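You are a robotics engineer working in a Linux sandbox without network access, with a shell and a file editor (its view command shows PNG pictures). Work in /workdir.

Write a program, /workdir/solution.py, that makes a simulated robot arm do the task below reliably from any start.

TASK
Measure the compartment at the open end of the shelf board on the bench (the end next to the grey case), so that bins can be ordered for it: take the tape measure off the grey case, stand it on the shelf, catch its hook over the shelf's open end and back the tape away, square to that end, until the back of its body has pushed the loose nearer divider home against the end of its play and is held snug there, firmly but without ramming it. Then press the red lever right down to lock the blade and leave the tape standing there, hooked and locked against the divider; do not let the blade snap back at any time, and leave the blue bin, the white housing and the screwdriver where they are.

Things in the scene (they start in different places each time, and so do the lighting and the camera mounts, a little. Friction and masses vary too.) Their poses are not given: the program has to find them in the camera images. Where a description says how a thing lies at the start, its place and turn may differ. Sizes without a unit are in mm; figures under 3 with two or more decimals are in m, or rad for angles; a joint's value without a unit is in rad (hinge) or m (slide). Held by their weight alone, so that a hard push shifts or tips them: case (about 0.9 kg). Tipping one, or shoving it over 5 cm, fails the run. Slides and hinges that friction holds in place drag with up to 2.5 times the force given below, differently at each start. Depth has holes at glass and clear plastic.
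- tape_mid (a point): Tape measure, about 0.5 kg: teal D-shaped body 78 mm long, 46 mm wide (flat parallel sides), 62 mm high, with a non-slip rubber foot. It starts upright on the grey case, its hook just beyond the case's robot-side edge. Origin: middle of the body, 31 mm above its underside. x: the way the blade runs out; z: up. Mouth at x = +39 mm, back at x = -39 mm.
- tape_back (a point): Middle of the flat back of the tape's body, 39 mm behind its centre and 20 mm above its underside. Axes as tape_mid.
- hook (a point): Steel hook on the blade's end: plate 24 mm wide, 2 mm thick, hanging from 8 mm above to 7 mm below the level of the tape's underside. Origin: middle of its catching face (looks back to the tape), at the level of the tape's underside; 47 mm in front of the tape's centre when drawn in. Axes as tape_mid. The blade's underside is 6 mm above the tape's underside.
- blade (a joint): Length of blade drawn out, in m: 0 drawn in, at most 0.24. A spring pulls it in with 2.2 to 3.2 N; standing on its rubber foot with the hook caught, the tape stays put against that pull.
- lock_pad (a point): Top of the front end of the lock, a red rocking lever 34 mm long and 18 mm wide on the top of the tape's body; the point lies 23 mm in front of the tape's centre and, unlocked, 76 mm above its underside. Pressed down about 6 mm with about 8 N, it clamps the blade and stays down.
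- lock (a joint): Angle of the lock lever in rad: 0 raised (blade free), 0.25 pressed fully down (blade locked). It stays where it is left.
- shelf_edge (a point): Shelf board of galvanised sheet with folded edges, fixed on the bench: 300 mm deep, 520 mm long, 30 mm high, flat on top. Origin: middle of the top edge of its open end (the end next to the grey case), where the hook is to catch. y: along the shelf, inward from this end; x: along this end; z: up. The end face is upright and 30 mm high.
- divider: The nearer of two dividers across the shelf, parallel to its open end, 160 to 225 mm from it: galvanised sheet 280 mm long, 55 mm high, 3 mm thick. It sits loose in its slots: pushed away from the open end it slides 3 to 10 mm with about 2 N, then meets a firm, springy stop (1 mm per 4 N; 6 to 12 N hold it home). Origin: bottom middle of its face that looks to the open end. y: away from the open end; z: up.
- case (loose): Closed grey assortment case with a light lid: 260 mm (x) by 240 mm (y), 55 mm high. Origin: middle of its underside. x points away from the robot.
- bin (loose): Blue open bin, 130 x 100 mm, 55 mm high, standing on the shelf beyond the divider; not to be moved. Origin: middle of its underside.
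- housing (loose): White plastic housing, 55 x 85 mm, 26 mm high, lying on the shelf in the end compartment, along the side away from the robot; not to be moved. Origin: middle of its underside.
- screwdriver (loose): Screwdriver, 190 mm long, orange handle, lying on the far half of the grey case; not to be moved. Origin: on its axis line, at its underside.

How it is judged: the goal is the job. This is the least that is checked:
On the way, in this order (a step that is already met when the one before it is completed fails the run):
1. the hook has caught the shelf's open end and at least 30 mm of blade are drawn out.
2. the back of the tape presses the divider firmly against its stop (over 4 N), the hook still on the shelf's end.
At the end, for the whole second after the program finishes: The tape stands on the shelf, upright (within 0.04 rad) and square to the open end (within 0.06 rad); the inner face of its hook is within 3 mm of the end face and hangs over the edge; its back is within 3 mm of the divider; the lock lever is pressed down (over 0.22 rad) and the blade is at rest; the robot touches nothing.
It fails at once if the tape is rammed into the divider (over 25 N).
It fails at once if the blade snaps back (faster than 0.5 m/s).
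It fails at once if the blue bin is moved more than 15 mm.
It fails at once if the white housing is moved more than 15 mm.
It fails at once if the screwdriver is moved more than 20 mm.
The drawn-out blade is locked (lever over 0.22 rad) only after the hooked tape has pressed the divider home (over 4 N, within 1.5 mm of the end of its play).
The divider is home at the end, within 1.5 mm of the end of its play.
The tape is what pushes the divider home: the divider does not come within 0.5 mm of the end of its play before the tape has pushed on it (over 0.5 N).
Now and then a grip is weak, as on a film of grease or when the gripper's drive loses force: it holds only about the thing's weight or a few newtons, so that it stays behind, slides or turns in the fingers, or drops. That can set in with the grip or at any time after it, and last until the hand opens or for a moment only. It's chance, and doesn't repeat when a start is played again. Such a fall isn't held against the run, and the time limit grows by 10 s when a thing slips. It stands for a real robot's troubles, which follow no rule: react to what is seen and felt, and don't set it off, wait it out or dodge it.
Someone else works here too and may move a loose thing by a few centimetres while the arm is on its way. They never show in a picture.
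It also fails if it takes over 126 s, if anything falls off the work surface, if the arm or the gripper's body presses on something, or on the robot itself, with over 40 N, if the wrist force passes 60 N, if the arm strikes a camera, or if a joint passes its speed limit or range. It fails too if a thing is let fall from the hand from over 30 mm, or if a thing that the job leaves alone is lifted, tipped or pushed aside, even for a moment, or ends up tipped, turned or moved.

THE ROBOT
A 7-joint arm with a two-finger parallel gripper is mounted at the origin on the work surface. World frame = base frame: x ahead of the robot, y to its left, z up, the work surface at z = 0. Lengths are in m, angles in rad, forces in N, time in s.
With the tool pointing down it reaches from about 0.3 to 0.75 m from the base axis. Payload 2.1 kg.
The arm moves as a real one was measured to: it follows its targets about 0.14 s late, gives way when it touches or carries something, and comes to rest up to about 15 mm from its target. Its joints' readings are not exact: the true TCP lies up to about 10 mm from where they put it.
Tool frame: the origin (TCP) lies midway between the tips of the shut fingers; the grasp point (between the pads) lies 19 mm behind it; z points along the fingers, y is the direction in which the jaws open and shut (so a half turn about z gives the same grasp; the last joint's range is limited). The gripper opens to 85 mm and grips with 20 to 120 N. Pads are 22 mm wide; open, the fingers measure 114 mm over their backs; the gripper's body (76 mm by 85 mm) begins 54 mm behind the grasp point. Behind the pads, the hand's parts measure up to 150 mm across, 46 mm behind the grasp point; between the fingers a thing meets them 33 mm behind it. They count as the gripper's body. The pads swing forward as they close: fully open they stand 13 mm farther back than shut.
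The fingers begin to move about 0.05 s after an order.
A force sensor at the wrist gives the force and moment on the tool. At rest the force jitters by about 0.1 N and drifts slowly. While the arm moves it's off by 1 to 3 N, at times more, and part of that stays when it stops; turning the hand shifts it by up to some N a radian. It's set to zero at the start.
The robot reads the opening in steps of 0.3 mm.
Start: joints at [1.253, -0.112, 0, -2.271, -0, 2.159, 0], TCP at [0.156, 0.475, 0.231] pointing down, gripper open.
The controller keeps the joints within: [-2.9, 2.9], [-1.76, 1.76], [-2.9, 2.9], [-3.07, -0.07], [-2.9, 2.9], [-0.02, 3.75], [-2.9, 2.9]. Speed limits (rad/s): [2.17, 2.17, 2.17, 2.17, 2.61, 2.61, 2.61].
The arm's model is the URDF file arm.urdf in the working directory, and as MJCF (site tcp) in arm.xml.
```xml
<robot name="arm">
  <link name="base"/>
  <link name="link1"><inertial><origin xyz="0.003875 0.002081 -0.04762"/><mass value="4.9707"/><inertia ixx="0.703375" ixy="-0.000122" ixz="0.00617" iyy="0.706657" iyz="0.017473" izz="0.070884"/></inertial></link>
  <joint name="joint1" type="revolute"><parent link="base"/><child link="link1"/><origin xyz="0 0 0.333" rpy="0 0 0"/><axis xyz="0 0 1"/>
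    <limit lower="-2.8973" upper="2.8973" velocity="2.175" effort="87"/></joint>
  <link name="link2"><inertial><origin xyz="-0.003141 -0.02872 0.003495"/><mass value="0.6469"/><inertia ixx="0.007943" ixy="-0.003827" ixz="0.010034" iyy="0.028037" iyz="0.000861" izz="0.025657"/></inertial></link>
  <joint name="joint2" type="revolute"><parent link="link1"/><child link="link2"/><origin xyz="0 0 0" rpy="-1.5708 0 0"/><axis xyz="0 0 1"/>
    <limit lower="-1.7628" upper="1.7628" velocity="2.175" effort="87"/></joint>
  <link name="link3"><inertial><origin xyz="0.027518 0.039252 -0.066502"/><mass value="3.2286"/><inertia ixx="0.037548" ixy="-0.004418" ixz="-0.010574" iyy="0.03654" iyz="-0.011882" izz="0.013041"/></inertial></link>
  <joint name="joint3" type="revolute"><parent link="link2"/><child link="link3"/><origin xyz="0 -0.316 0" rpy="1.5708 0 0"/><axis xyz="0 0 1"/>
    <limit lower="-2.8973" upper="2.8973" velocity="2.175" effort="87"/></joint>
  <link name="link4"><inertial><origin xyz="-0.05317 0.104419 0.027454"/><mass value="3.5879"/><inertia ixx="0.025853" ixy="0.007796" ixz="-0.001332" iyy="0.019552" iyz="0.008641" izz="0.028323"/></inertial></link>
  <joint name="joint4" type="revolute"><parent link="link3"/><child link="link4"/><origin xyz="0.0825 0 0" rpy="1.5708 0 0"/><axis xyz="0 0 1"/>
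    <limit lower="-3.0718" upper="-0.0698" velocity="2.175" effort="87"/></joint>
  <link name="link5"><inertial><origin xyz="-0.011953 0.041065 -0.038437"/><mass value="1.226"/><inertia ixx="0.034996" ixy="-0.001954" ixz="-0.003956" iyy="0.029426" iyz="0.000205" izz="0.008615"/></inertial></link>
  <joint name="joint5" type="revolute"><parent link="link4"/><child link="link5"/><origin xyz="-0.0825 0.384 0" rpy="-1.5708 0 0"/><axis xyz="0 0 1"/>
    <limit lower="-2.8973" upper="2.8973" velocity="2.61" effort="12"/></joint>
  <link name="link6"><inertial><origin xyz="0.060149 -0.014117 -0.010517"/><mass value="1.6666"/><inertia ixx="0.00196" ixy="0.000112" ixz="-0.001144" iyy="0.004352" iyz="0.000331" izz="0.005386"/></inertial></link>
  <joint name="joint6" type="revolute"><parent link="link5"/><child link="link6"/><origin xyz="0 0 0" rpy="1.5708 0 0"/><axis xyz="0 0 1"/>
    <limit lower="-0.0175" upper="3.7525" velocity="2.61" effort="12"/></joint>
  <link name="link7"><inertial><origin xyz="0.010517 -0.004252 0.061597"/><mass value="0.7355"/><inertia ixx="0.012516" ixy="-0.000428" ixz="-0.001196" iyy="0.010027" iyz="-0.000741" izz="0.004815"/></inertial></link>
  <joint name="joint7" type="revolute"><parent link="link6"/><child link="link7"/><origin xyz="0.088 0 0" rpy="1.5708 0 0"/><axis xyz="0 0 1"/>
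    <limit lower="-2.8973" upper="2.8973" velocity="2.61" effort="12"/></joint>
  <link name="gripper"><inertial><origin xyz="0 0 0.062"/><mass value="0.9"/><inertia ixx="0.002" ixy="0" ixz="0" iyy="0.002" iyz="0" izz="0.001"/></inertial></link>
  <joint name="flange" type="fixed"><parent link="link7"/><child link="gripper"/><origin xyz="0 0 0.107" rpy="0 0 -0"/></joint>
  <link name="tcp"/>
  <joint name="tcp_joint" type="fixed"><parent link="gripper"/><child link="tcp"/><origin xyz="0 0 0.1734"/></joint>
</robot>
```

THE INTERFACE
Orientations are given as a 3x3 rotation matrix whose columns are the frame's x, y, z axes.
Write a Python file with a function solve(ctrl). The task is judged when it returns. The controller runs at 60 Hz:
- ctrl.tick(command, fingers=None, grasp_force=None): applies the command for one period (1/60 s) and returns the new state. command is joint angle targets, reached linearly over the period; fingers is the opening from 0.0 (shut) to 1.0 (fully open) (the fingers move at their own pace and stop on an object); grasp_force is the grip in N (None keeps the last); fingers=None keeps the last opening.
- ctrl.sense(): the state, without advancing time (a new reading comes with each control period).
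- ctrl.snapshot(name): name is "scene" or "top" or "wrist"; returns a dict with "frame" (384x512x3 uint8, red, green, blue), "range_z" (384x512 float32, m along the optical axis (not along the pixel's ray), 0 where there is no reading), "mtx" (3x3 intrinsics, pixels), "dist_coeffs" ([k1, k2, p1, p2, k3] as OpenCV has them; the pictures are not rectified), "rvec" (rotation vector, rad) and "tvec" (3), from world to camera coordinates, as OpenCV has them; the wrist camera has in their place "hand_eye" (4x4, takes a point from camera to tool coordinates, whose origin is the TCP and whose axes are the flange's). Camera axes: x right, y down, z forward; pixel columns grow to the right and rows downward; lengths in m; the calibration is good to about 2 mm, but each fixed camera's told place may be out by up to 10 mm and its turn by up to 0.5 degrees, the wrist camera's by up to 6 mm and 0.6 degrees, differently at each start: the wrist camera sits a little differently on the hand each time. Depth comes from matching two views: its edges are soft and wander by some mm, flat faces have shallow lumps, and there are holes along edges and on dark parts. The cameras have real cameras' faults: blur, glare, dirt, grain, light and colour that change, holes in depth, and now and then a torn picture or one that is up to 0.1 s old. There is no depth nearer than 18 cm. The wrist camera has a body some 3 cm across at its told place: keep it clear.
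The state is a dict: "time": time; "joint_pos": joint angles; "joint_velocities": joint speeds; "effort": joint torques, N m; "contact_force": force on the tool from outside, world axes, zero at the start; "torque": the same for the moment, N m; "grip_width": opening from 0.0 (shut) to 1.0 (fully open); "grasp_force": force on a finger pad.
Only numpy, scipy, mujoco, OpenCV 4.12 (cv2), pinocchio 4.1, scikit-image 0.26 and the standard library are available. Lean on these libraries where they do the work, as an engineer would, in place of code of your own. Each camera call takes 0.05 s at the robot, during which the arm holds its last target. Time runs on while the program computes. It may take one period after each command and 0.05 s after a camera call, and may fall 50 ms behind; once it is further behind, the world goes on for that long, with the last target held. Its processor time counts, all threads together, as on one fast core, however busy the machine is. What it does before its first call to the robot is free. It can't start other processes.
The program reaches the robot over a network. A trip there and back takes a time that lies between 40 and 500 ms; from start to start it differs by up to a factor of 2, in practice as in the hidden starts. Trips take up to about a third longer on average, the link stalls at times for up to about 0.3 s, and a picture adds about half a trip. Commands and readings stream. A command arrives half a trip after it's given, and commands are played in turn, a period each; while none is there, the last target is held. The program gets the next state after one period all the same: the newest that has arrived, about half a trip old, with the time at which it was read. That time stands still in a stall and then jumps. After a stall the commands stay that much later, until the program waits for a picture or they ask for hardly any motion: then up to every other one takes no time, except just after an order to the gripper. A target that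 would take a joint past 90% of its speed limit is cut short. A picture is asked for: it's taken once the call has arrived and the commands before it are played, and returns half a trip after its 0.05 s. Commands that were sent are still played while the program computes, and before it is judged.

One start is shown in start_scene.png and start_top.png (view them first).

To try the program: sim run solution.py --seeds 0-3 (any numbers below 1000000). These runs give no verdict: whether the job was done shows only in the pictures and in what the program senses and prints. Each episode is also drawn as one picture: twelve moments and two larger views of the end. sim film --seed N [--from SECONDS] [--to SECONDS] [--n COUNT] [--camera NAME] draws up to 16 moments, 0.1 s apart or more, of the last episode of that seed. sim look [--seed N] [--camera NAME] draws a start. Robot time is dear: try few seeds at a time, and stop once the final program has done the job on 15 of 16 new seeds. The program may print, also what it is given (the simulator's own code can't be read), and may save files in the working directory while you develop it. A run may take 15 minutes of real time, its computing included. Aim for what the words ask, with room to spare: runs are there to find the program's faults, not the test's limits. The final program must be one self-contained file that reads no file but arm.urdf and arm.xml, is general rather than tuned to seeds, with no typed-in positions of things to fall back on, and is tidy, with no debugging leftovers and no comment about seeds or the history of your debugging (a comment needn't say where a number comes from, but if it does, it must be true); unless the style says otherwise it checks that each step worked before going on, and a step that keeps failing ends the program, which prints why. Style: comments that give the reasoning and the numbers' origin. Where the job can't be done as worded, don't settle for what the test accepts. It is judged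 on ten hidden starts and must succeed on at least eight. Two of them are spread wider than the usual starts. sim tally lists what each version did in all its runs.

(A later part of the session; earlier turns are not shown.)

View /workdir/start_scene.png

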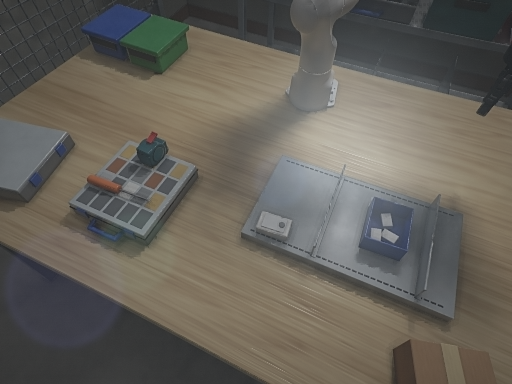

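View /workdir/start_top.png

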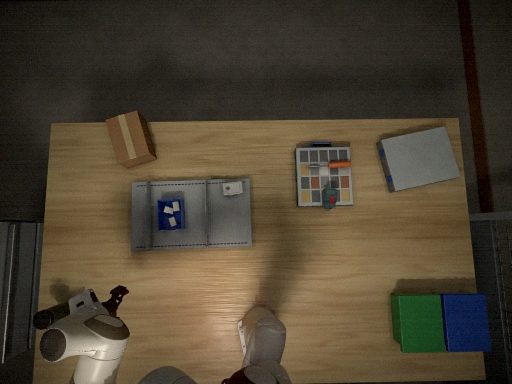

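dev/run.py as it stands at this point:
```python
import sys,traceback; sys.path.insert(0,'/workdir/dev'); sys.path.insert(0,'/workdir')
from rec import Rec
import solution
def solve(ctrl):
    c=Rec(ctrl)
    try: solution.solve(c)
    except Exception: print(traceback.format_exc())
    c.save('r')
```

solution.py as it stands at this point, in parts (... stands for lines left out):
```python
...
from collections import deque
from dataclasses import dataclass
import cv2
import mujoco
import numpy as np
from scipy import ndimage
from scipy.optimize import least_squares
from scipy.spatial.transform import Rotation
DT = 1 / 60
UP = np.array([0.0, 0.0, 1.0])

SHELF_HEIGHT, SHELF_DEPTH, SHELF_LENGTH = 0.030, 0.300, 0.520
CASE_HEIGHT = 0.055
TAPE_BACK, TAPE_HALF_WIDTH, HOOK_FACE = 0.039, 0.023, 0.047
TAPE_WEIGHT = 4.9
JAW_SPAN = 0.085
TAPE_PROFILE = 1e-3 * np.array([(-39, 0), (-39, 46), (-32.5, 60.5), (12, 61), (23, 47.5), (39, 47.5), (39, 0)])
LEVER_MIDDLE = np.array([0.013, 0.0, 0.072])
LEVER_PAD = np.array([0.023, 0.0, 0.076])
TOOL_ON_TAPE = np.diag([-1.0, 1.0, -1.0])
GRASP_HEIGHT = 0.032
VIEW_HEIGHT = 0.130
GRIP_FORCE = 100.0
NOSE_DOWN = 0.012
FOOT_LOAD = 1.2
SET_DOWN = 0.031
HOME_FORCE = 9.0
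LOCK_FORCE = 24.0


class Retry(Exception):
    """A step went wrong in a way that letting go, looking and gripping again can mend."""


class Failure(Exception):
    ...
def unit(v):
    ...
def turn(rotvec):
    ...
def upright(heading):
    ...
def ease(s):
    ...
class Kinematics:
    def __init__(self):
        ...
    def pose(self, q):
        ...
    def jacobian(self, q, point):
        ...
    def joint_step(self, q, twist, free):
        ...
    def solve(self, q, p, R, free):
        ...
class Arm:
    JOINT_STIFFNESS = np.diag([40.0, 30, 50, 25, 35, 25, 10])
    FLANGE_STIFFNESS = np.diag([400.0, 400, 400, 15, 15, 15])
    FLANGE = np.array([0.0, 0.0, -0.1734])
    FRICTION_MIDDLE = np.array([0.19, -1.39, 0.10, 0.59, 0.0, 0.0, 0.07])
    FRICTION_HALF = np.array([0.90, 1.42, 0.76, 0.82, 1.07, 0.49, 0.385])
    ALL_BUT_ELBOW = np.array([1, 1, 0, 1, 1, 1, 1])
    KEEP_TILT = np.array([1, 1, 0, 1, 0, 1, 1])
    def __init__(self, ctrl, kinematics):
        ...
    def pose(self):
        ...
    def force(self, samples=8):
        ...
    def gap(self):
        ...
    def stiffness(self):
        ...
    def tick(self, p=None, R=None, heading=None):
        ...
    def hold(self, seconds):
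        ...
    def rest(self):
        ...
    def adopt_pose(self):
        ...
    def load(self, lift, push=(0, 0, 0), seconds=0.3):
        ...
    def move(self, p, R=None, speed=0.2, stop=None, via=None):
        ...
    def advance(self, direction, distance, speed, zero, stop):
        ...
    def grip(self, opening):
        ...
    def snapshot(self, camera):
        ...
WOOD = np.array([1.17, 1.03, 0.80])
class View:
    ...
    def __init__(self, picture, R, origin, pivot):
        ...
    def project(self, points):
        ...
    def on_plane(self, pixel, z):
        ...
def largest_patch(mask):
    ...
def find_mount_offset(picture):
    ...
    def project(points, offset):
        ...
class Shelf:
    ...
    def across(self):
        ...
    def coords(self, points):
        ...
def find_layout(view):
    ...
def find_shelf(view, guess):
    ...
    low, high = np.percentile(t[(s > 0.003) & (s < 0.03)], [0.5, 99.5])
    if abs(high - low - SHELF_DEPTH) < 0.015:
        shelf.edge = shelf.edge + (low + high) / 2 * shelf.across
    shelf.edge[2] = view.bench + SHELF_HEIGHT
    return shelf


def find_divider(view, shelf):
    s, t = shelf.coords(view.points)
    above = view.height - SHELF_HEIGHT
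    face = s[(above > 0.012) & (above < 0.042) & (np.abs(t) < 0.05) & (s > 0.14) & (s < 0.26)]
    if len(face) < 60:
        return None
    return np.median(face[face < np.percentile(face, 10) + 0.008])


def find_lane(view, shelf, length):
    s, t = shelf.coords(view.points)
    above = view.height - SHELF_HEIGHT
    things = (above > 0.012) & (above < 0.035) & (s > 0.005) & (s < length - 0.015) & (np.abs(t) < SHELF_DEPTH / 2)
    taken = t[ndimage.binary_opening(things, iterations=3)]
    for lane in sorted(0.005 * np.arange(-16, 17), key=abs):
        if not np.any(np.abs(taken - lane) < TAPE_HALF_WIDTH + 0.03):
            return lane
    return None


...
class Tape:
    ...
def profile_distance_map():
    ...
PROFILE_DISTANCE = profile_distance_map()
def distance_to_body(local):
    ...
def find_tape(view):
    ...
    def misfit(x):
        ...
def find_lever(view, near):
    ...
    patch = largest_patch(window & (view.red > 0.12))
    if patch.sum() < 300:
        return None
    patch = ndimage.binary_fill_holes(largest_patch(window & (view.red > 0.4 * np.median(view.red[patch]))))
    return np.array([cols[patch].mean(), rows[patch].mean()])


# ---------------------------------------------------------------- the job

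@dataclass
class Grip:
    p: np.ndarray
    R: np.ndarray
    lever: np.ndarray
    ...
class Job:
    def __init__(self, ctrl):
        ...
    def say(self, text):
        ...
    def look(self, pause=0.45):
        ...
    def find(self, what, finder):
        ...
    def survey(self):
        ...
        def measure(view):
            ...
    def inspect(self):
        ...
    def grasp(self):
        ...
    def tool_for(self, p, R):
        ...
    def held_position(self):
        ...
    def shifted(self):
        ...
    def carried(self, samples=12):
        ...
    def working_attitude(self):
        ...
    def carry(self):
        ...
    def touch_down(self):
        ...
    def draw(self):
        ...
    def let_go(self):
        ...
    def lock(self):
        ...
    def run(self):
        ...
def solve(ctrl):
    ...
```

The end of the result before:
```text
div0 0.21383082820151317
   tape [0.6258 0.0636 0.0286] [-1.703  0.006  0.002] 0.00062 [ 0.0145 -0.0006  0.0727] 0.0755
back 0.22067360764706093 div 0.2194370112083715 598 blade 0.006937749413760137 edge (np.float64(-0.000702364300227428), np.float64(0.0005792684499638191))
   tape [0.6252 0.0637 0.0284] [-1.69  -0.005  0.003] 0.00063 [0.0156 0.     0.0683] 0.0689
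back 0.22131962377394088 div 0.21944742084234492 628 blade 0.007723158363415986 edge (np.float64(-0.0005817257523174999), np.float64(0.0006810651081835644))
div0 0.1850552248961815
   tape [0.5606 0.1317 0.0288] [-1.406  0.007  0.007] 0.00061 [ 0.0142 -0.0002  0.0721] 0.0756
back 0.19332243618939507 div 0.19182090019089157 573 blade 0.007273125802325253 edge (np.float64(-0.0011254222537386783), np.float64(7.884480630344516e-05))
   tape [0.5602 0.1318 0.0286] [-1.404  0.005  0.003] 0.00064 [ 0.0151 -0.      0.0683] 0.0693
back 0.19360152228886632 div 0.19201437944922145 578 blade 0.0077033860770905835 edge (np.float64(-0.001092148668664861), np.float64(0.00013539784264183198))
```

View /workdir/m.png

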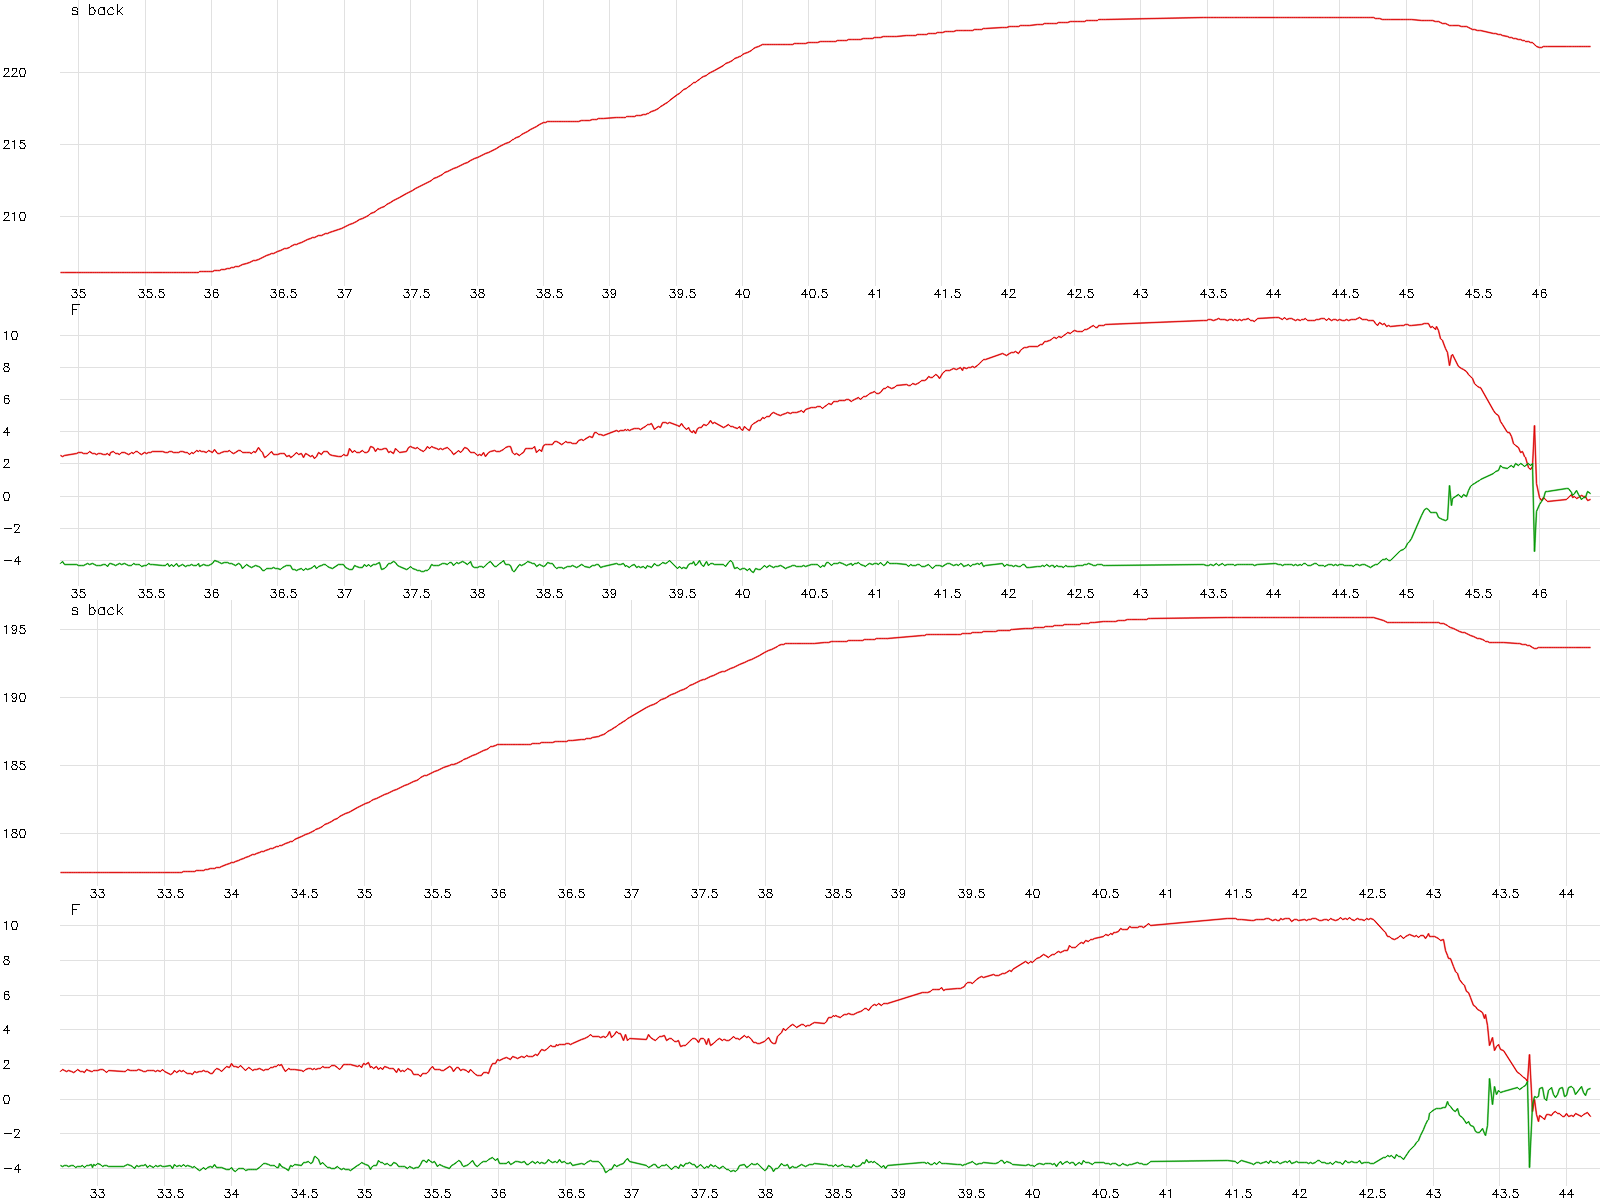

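```bash
cd /workdir; python - <<'E'
s=open('solution.py').read()
s=s.replace("[(-39, 0), (-39, 46), (-32.5, 60.5), (12, 61), (23, 47.5), (39, 47.5), (39, 0)]","[(-39, 0), (-39, 48), (-34, 60.5), (10.5, 61), (21.5, 47.5), (37.5, 47.5), (37.5, 0)]")
s=s.replace("LEVER_PAD = np.array([0.023, 0.0, 0.076])","LEVER_PAD = np.array([0.021, 0.0, 0.076])\nMOUTH = np.array([0.039, 0.0, 0.015])\nBLADE_PULL = 2.7")
s=s.replace("def find_divider(view, shelf):","def find_divider(view, shelf, lane=0.0):")
s=s.replace("    face = s[(above > 0.012) & (above < 0.042) & (np.abs(t) < 0.05) & (s > 0.14) & (s < 0.26)]",
"    beside = (np.abs(t - lane) < 0.06) & (view.teal < 0.02)\n    face = s[(above > 0.012) & (above < 0.042) & beside & (s > 0.14) & (s < 0.26)]")
i=s.index("# ---------------------------------------------------------------- the job")
s=s[:i]+'''def find_mouth(view, near):
    col, row = np.round(near).astype(int)
    rows = np.arange(row - 9, row + 10)
    brightness = view.rgb[rows, col - 9:col + 10].mean(axis=(1, 2))
    fall = -np.diff(np.log(brightness + 0.05))
    peak = np.clip(np.argmax(fall), 2, len(fall) - 3)
    around = slice(peak - 2, peak + 3)
    return np.array([near[0], np.average(rows[around] + 0.5, weights=np.maximum(fall[around], 1e-6))])


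def blade_is_out(view, shelf, tape):
    x, y, z = np.moveaxis((view.points - tape.p) @ tape.R, -1, 0)
    strip = view.valid & (np.abs(y) < 0.007) & (x > HOOK_FACE + 0.008) & (shelf.coords(view.points)[0] > 0.003)
    return strip.sum() > 20 and np.median(z[strip]) > 0.0035


# ---------------------------------------------------------------- the job

@dataclass
class Grip:
    p: np.ndarray
    R: np.ndarray
    lever: np.ndarray
    mouth: np.ndarray


class Job:
    def __init__(self, ctrl):
        kinematics = Kinematics()
        self.arm = Arm(ctrl, kinematics)
        self.mount = np.zeros(3)
        self.weight = TAPE_WEIGHT
        self.drag = BLADE_PULL
        self.grip = None

    def say(self, text):
        print(f"{self.arm.state['time']:6.1f} s  {text}")
        getattr(self.arm.ctrl, "mark", lambda m: 0)(text)

    def look(self, pause=0.45):
        self.arm.hold(pause)
        picture = self.arm.snapshot("wrist")
        p, R = self.arm.pose()
        hand_eye = picture["hand_eye"]
        self.view = View(picture, R @ hand_eye[:3, :3], p + R @ (hand_eye[:3, 3] + self.mount), p)
        return self.view

    def find(self, finder, pause=0.45):
        found = finder(self.look(pause))
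        return finder(self.look(0.05)) if found is None else found

    def survey(self):
        arm = self.arm
        for camera in ("top", "scene", "top", "scene"):
            picture = arm.snapshot(camera)
            R = turn(picture["rvec"]).T
            origin = -R @ picture["tvec"]
            if layout := find_layout(View(picture, R, origin, origin)):
                break
        else:
            raise Failure("cannot find the shelf and the tape in the fixed cameras")
        self.shelf, position = layout
        self.tape = Tape(position, upright(-self.shelf.across * np.sign(self.shelf.across @ position)), True, np.nan)
        for _ in range(3):
            if (mount := find_mount_offset(arm.snapshot("wrist"))) is not None:
                break
        else:
            raise Failure("cannot make out the finger pads")
        self.mount = mount

        def measure(view):
            shelf = find_shelf(view, self.shelf)
            length = shelf and find_divider(view, shelf)
            lane = length and find_lane(view, shelf, length)
            return None if lane is None else (shelf, length, lane)

        for inward, height in ((0.13, 0.16), (0.16, 0.20)):
            arm.move(self.shelf.edge + inward * self.shelf.inward + height * UP,
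                     upright(-self.shelf.inward) @ TOOL_ON_TAPE, 0.3)
            if found := self.find(measure):
                break
        else:
            raise Failure("cannot make out the shelf's end, its divider and a free lane between them")
        self.shelf, self.length, self.lane = found
        self.say(f"shelf {self.shelf.edge.round(3)} {self.shelf.inward.round(3)} divider {self.length:.4f} lane {self.lane:.3f} mount {self.mount} trip {arm.trip:.2f}")

    def inspect(self):
        arm = self.arm
        for _ in range(3):
            R = upright(self.tape.R[:, 0])
            for shift in ((0.005, 0, VIEW_HEIGHT), (-0.06, 0, 0.24)):
                arm.move(self.tape.p + R @ shift, R @ TOOL_ON_TAPE, 0.3)
                if tape := self.find(find_tape):
                    break
            else:
                raise Failure("cannot find the tape standing upright")
            self.tape = tape
            if np.linalg.norm(tape.p + VIEW_HEIGHT * UP - arm.p) < 0.035 and tape.R[:, 0] @ R[:, 0] > np.cos(0.5):
                return
        raise Failure("the tape is somewhere else in every picture")

    def check_lever_place(self, tolerance):
        expected = self.tape.p + self.tape.R @ (LEVER_MIDDLE + [0.002, 0, 0])

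        def in_place(view):
            lever = find_lever(view, view.project(expected))
            self.say(f"lever off {None if lever is None else ((view.on_plane(lever, expected[2]) - expected) @ self.tape.R).round(4)}")
            if lever is not None and np.linalg.norm(view.on_plane(lever, expected[2]) - expected) < tolerance:
                return lever

        lever = self.find(in_place)
        if lever is None:
            raise Retry("the tape is no longer where it was seen")
        return lever

    def grasp(self):
        arm, tape = self.arm, self.tape
        if tape.lever_height < LOCKED_HEIGHT:
            raise Failure("the lock lever is already down, so the blade cannot be drawn")
        goal = tape.p + GRASP_HEIGHT * tape.R[:, 2]
        arm.move(goal + 0.045 * tape.R[:, 2], tape.R @ TOOL_ON_TAPE)
        self.check_lever_place(0.006)
        zero = arm.force()
        if not arm.move(goal, speed=0.03, stop=lambda: (arm.force() - zero)[2] > 4):
            raise Retry("the fingers met something on the way down")
        arm.hold(0.4)
        arm.lean[:] = 0
        for arm.fingers in np.r_[np.linspace(1, 0.66, 18), np.linspace(0.66, 0.5, 36)]:
            arm.tick()
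            if arm.fingers > 0.66:
                self.zero = arm.force()
        arm.fingers = 0.0
        lever = self.check_lever_place(0.008)
        view = self.view
        if not self.jaws_on_tape():
            raise Retry("the jaws did not shut firmly on the tape's sides")
        p, R = arm.pose()
        R = view.level @ R
        offset, heading = (tape.p - p) @ R, tape.R[:, 0] @ R
        mouth = find_mouth(view, view.project(tape.p + tape.R @ MOUTH))
        self.say(f"gripped {arm.gap():.4f} {arm.state['grasp_force']:.1f} {offset.round(4)} {(mouth - view.project(tape.p + tape.R @ MOUTH)).round(1)} {(arm.force() - self.zero).round(1)}")
        self.grip = Grip(offset * [1, 0, 1], turn([0, np.arctan2(heading[2], -heading[0]), 0]) @ TOOL_ON_TAPE,
                         lever, mouth)
        arm.adopt_pose()

    def jaws_on_tape(self):
        return abs(self.arm.gap() - 2 * TAPE_HALF_WIDTH) < 0.005 and self.arm.state["grasp_force"] > GRIP_FORCE / 3

    def tool_for(self, p, R):
        R_tool = R @ self.grip.R.T
        return p - R_tool @ self.grip.p, self.view.level.T @ R_tool

    def held_pose(self):
        p, R = self.arm.pose()
        R = self.view.level @ R
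        return p + R @ self.grip.p, R @ self.grip.R

    def sits_as_gripped(self):
        def unmoved(view):
            lever, mouth = find_lever(view, self.grip.lever), find_mouth(view, self.grip.mouth)
            self.say(f"lever {None if lever is None else (lever - self.grip.lever).round(2)} mouth {(mouth - self.grip.mouth)[1]:.2f} {self.arm.state['grasp_force']:.1f} N, {self.arm.gap():.4f} carried {self.carried():.1f}")
            if lever is not None and np.linalg.norm([lever - self.grip.lever, mouth - self.grip.mouth], axis=1).max() < 1.8:
                return True

        return self.find(unmoved) and self.jaws_on_tape()

    def carried(self):
        return (self.zero - self.arm.force(12))[2]

    def working_attitude(self):
        return upright(-self.shelf.inward) @ turn([0, NOSE_DOWN, 0])

    def set_down_spot(self):
        return self.shelf.edge + SET_DOWN * self.shelf.inward + self.lane * self.shelf.across

    def lift(self):
        arm = self.arm
        arm.load(self.weight)
        arm.move(arm.p + (max(self.tape.p[2], CASE_HEIGHT) + 0.018 - self.tape.p[2]) * UP, speed=0.05)
        if not self.sits_as_gripped():
            if self.carried() > self.weight / 2:
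                self.touch_down(0.08, 0.01)
            raise Retry("the tape slipped as it was lifted")
        self.weight = np.clip(self.carried(), 0.7 * TAPE_WEIGHT, 1.4 * TAPE_WEIGHT)
        arm.load(self.weight, seconds=0.1)

    def carry(self):
        arm = self.arm
        p, R = self.tool_for(np.r_[self.set_down_spot()[:2], self.held_pose()[0][2]], self.working_attitude())
        for _ in range(3):
            via = p + self.case_front * max(0.0, (arm.p - p) @ self.case_front)
            arrived = arm.move(p, R, 0.15, lambda: self.carried() < self.weight / 3 or arm.gap() < 0.035, via)
            self.tape.p, self.tape.R = self.held_pose()
            unmoved = self.sits_as_gripped()
            if not unmoved and self.carried() < self.weight / 2:
                raise Retry("the tape slipped out of the fingers")
            if arrived:
                return unmoved
        raise Failure("the tape's weight keeps dropping off the wrist")

    def stand(self, unmoved):
        arm = self.arm
        self.shelf = find_shelf(self.view, self.shelf) or self.shelf
        if (lane := find_lane(self.view, self.shelf, self.length)) is not None:
            self.lane = max(self.lane, lane, key=abs)
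        self.zero = arm.force() + self.weight * UP
        spot = self.set_down_spot()
        arm.adopt_pose()
        arm.move(*self.tool_for(spot + (0.005 if unmoved else 0.02) * UP, self.working_attitude()), 0.04,
                 lambda: self.carried() < self.weight - 3)
        self.touch_down(0.04, 0.005)
        miss = self.held_pose()[0] - spot
        self.say(f"touched {miss.round(4)} {self.carried():.2f} lane {self.lane}")
        if not unmoved or not self.tape.flat or abs(miss[2]) > 0.003:
            raise Retry("the tape does not sit true in the fingers")

    def touch_down(self, reach, speed):
        arm = self.arm
        arm.push_point = self.grip.p
        if arm.advance(-UP, reach, speed, self.zero - self.weight * UP, lambda f: f > 1.5):
            raise Failure("found nothing to stand the tape on")
        arm.rest()
        arm.adopt_pose()
        arm.load(self.weight - FOOT_LOAD)

    def stands_in_lane(self):
        tape, shelf = self.tape, self.shelf
        s, t = shelf.coords(tape.p)
        if not (tape.flat and abs(tape.p[2] - shelf.edge[2]) < 0.005 and s > 0.012):
            return False
        return s > HOOK_FACE or (abs(t - self.lane) < 0.015 and -tape.R[:, 0] @ shelf.inward > np.cos(0.15))

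    def square_up(self):
        self.arm.load(self.weight - FOOT_LOAD)
        self.arm.move(*self.tool_for(self.held_pose()[0], self.working_attitude()))
        self.arm.hold(0.3)

    def hook_depth(self):
        p, R = self.held_pose()
        return 0.007 - (p + R[:, 0] * max(self.shelf.coords(p)[0], HOOK_FACE) - self.shelf.edge)[2]

    def back_away(self, distance, speed, limit):
        def stop(force):
            if self.carried() < self.weight - 4.2 or self.hook_depth() < 0.004 or not self.jaws_on_tape():
                raise Retry(f"the grip gave way while the blade was drawn {self.carried():.1f} {self.hook_depth():.4f} {self.arm.state['grasp_force']:.1f}")
            return force > limit

        went_all_the_way = self.arm.advance(self.shelf.inward, distance, speed, self.zero, stop)
        if not self.sits_as_gripped():
            raise Retry("the tape slipped while the blade was drawn")
        self.say(f"back at {self.back():.4f} pull {self.pull():.2f} hook {self.hook_depth():.4f}")
        return went_all_the_way

    def back(self):
        return self.shelf.coords(self.held_pose()[0])[0] + TAPE_BACK

    def pull(self):
        return (self.zero - self.arm.force()) @ self.shelf.inward

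    def draw(self):
        arm = self.arm
        arm.free = arm.KEEP_TILT
        arm.push_point = self.grip.p + self.grip.R @ (0.01 * UP)
        for goal in (TAPE_BACK + HOOK_FACE + 0.04, self.length - 0.004):
            if goal - self.back() > 0.012:
                if not self.back_away(goal - self.back(), 0.025, 10.0):
                    raise Retry("something held the tape back short of the divider")
                if self.pull() < 0.8:
                    raise Retry("no pull from the blade: the hook has not caught")
                self.drag = np.clip(self.pull(), BLADE_PULL - 0.5, BLADE_PULL + 3)

    def push_home(self):
        arm = self.arm
        for _ in range(3):
            limit = self.drag + HOME_FORCE - 2.8 * (arm.trip + 0.2)
            if self.back_away(self.length + 0.035 - self.back(), 0.005, limit):
                raise Retry("the divider's stop was not felt")
            if self.pull() - self.drag > 7:
                break
        else:
            raise Retry("the push on the divider does not hold")
        if not -0.001 < self.back() - self.length < 0.018:
            raise Retry("the tape stopped where the divider cannot be")

    def let_go(self):
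        arm = self.arm
        if arm.fingers < 1:
            arm.rest()
            arm.adopt_pose()
            if arm.lift:
                if self.jaws_on_tape():
                    self.tape.p, self.tape.R = self.held_pose()
                arm.load(-3.0, arm.push, 0.4)
                arm.load(-3.0, arm.push * min(1.0, 4.5 / (np.linalg.norm(arm.push) + 1e-9)), 0.5)
            arm.fingers = 1.0
            arm.load(0.0, seconds=0.25)
            arm.grip(1.0)
        else:
            arm.rest()
        arm.free = arm.ALL_BUT_ELBOW
        arm.adopt_pose()
        arm.move(arm.p - 0.05 * arm.R[:, 2], speed=0.08)

    def fault(self):
        tape, shelf = self.tape, self.shelf
        s, t = shelf.coords(tape.p)
        divider = find_divider(self.view, shelf, t)
        skew = np.arcsin(tape.R[:, 0] @ shelf.across)
        self.say(f"stands back {s + TAPE_BACK:.4f} t {t:.4f} divider {divider} skew {skew:.3f} lever {tape.lever_height:.4f}")
        if not (tape.flat and blade_is_out(self.view, shelf, tape)):
            return "the tape is not standing with its blade hooked"
        if abs(skew) > 0.045:
            return "the tape is not square to the shelf's end"
        if divider is not None and divider - s - TAPE_BACK > 0.0025:
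            return "the tape has come away from the divider"
        return None

    def lock(self):
        arm = self.arm
        for force in (LOCK_FORCE, LOCK_FORCE + 6):
            pad = self.tape.p + self.tape.R @ LEVER_PAD
            arm.fingers = 0.0
            arm.move(pad + 0.025 * UP, self.tape.R @ TOOL_ON_TAPE)
            arm.grip(0.0)
            zero = arm.force()
            arm.move(pad + 0.006 * UP, speed=0.04)
            arm.push_point = np.zeros(3)
            arm.advance(-UP, 0.075, 0.012, zero, lambda f: f > force - 7 * (arm.trip + 0.25))
            arm.rest()
            self.say(f"pressed {((arm.pose()[0] - pad) @ self.tape.R).round(4)} {(arm.force() - zero).round(2)}")
            arm.adopt_pose()
            arm.load(0.0, seconds=0.8)
            arm.move(arm.p + 0.025 * UP, speed=0.04)
            arm.fingers = 1.0
            self.inspect()
            if self.tape.lever_height < LOCKED_HEIGHT:
                return
        raise Failure("the lock lever does not stay down")

    def run(self):
        self.survey()
        self.inspect()
        self.case_front = upright(self.tape.R[:, 0])[:, 0]
        for _ in range(5):
            trouble = None
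            try:
                self.grasp()
                if self.stands_in_lane():
                    self.square_up()
                else:
                    self.lift()
                    self.stand(self.carry())
                self.draw()
                self.push_home()
            except Retry as retry:
                trouble = str(retry)
                self.say("!!! " + trouble)
            self.let_go()
            self.inspect()
            if not (trouble := trouble or self.fault()):
                break
            self.say(f"{trouble}; gripping it anew")
        else:
            raise Failure(f"five tries failed, the last because {trouble}")
        self.lock()
        if trouble := self.fault():
            raise Failure(f"after locking, {trouble}")
        self.say("done")


def solve(ctrl):
    try:
        Job(ctrl).run()
    except Failure as reason:
        print(f"Stopped: {reason}")
'''
s=s.replace("LOCK_FORCE = 24.0","LOCK_FORCE = 24.0\nLOCKED_HEIGHT = 0.0708")
s=s.replace("things = (above > 0.012)","things = (view.teal < 0.02) & (above > 0.012)")
open('solution.py','w').write(s)
E
sim run dev/run.py --seeds 2-5
```

```text
seed 2: ran (65.2 s, 0.31 s of it while the program computed)
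  peaks (forces smoothed over 0.04 s; joint_speed as a share of its limit): {'wrist_N': 6.83, 'joint_speed': 0.59}
  printed:
       3.9 s  shelf [ 0.564 -0.138  0.03 ] [0.128 0.992 0.   ] divider 0.1988 lane 0.000 mount [-0.00575  0.001   -0.00025] trip 0.35
       tape [ 0.5066 -0.29    0.0543] [3.094e+00 2.000e-03 8.000e-03] 0.00069 [ 0.013  -0.0002  0.0726] 0.0761
       9.0 s  lever off [-0.0005  0.0001  0.    ]
      12.9 s  lever off [ 0.0006 -0.0001  0.    ]
      12.9 s  gripped 0.0442 101.6 [-0.0004 -0.0007  0.0316] [ 0.  -5.5] [-2.   0.6  0.9]
      14.8 s  lever [ 0.04 -0.04] mouth -3.70 102.6 N, 0.0442 carried 5.9
      15.3 s  lever [ 0.04 -0.06] mouth -3.70 102.6 N, 0.0442 carried 6.1
      18.9 s  !!! the tape slipped as it was lifted
       tape [ 0.5053 -0.2893  0.0543] [ 3.083e+00 -4.000e-03  1.000e-03] 0.00064 [ 0.0136 -0.0002  0.0727] 0.0757
      23.9 s  the tape slipped as it was lifted; gripping it anew
      25.7 s  lever off [-0.0002 -0.0001  0.    ]
      29.6 s  lever off [ 0.0007 -0.0002  0.    ]
      29.6 s  gripped 0.0442 101.4 [-0.0011 -0.0004  0.032 ] [ 0.  -5.4] [-2.5  1.1  4.4]
      31.5 s  lever [ 0.04 -0.04] mouth 0.02 102.8 N, 0.0442 carried 6.8
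      34.7 s  lever [0.22 0.77] mouth -6.81 102.6 N, 0.0442 carried 6.1
      35.3 s  lever [0.22 0.76] mouth -6.84 102.6 N, 0.0442 carried 6.2
      42.5 s  touched [0.001  0.     0.0004] 3.90 lane 0.0
      42.5 s  !!! the tape does not sit true in the fingers
       tape [ 0.5676 -0.1085  0.0293] [-1.708  0.002 -0.003] 0.00065 [ 0.0264 -0.0001  0.0769] 0.0774
      47.5 s  the tape does not sit true in the fingers; gripping it anew
      49.3 s  lever off None
      49.9 s  lever off None
      49.9 s  !!! the tape is no longer where it was seen
       tape [ 0.5664 -0.1085  0.0294] [-1.704e+00  1.000e-03  4.000e-03] 0.00063 [ 0.0246 -0.0002  0.0763] 0.0763
      52.9 s  the tape is no longer where it was seen; gripping it anew
      54.8 s  lever off None
      55.4 s  lever off None
      55.4 s  !!! the tape is no longer where it was seen
       tape [ 0.5669 -0.1086  0.0293] [-1.74   0.002 -0.003] 0.0007 [ 0.0241 -0.0002  0.0765] 0.0767
      58.3 s  the tape is no longer where it was seen; gripping it anew
      60.1 s  lever off None
      60.7 s  lever off None
      60.7 s  !!! the tape is no longer where it was seen
       tape [ 0.5671 -0.1088  0.0292] [-1.709e+00  1.000e-03 -5.000e-03] 0.00061 [ 0.0243 -0.0012  0.0766] 0.0765
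      63.6 s  the tape is no longer where it was seen; gripping it anew
    Stopped: five tries failed, the last because the tape is no longer where it was seen
    saved data/r_4648289.pkl
seed 3: ran (7.85 s)
  peaks (forces smoothed over 0.04 s; joint_speed as a share of its limit): {'wrist_N': 1.56, 'joint_speed': 0.59}
  printed:
    Stopped: cannot make out the shelf's end, its divider and a free lane between them
    saved data/r_2984948.pkl
seed 4: ran (56.74 s, 0.26 s of it while the program computed)
  peaks (forces smoothed over 0.04 s; joint_speed as a share of its limit): {'wrist_N': 24.1, 'joint_speed': 0.55}
  printed:
       4.3 s  shelf [ 0.601 -0.053  0.028] [0.121 0.993 0.   ] divider 0.1820 lane 0.000 mount [-0.0005   0.0005  -0.00425] trip 0.42
       tape [ 0.4708 -0.2472  0.0532] [-3.092e+00 -2.000e-03 -1.000e-03] 0.00063 [ 0.0127 -0.0002  0.0724] 0.0758
       9.7 s  lever off [-0.0009  0.0001  0.    ]
      13.7 s  lever off [-0.0004  0.      0.    ]
      13.7 s  gripped 0.0445 100.7 [-0.0007  0.0006  0.032 ] [ 0.  -3.6] [-3.1  1.7  3.9]
      15.7 s  lever [ 0.04 -0.05] mouth -0.03 101.9 N, 0.0445 carried 6.1
      19.3 s  lever [-0.05 -0.47] mouth -0.09 101.9 N, 0.0445 carried 6.0
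      23.5 s  touched [0.0001 0.0002 0.0007] 3.74 lane 0.0
      27.1 s  lever [ 0.1  -0.17] mouth -0.26 102.5 N, 0.0445 carried 5.1
      27.1 s  back at 0.1223 pull 2.45 hook 0.0072
      30.6 s  lever [ 0.09 -0.13] mouth -0.22 102.5 N, 0.0445 carried 4.3
      30.6 s  back at 0.1775 pull 2.94 hook 0.0076
      38.9 s  lever [ 0.03 -0.13] mouth -0.24 102.5 N, 0.0445 carried 4.7
      38.9 s  back at 0.1937 pull 11.56 hook 0.0076
       tape [0.6181 0.0983 0.0281] [-1.661e+00 -3.000e-03  1.000e-03] 0.00066 [ 0.0135 -0.0004  0.0725] 0.076
      44.2 s  stands back 0.1911 t -0.0004 divider 0.19100442901347903 skew 0.034 lever 0.0760
      51.8 s  pressed [ 0.0039  0.     -0.0085] [-1.7  -1.9  23.68]
       tape [0.6187 0.0981 0.0281] [-1.674 -0.003 -0.003] 0.00066 [ 0.0136 -0.001   0.0685] 0.0693
      55.1 s  stands back 0.1909 t 0.0004 divider 0.19083854136542538 skew 0.021 lever 0.0693
      55.1 s  done
    saved data/r_12075339.pkl
seed 5: ran (8.66 s, 0.06 s of it while the program computed)
  peaks (forces smoothed over 0.04 s; joint_speed as a share of its limit): {'wrist_N': 2.24, 'joint_speed': 0.53}
  printed:
    Stopped: cannot make out the shelf's end, its divider and a free lane between them
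    saved data/r_8527395.pkl
seed 2 drawn, picture: /workdir/pics/film_11_2.png
seed 3 drawn, picture: /workdir/pics/film_11_3.png
seed 4 drawn, picture: /workdir/pics/film_11_4.png
seed 5 drawn, picture: /workdir/pics/film_11_5.png
4 run
```

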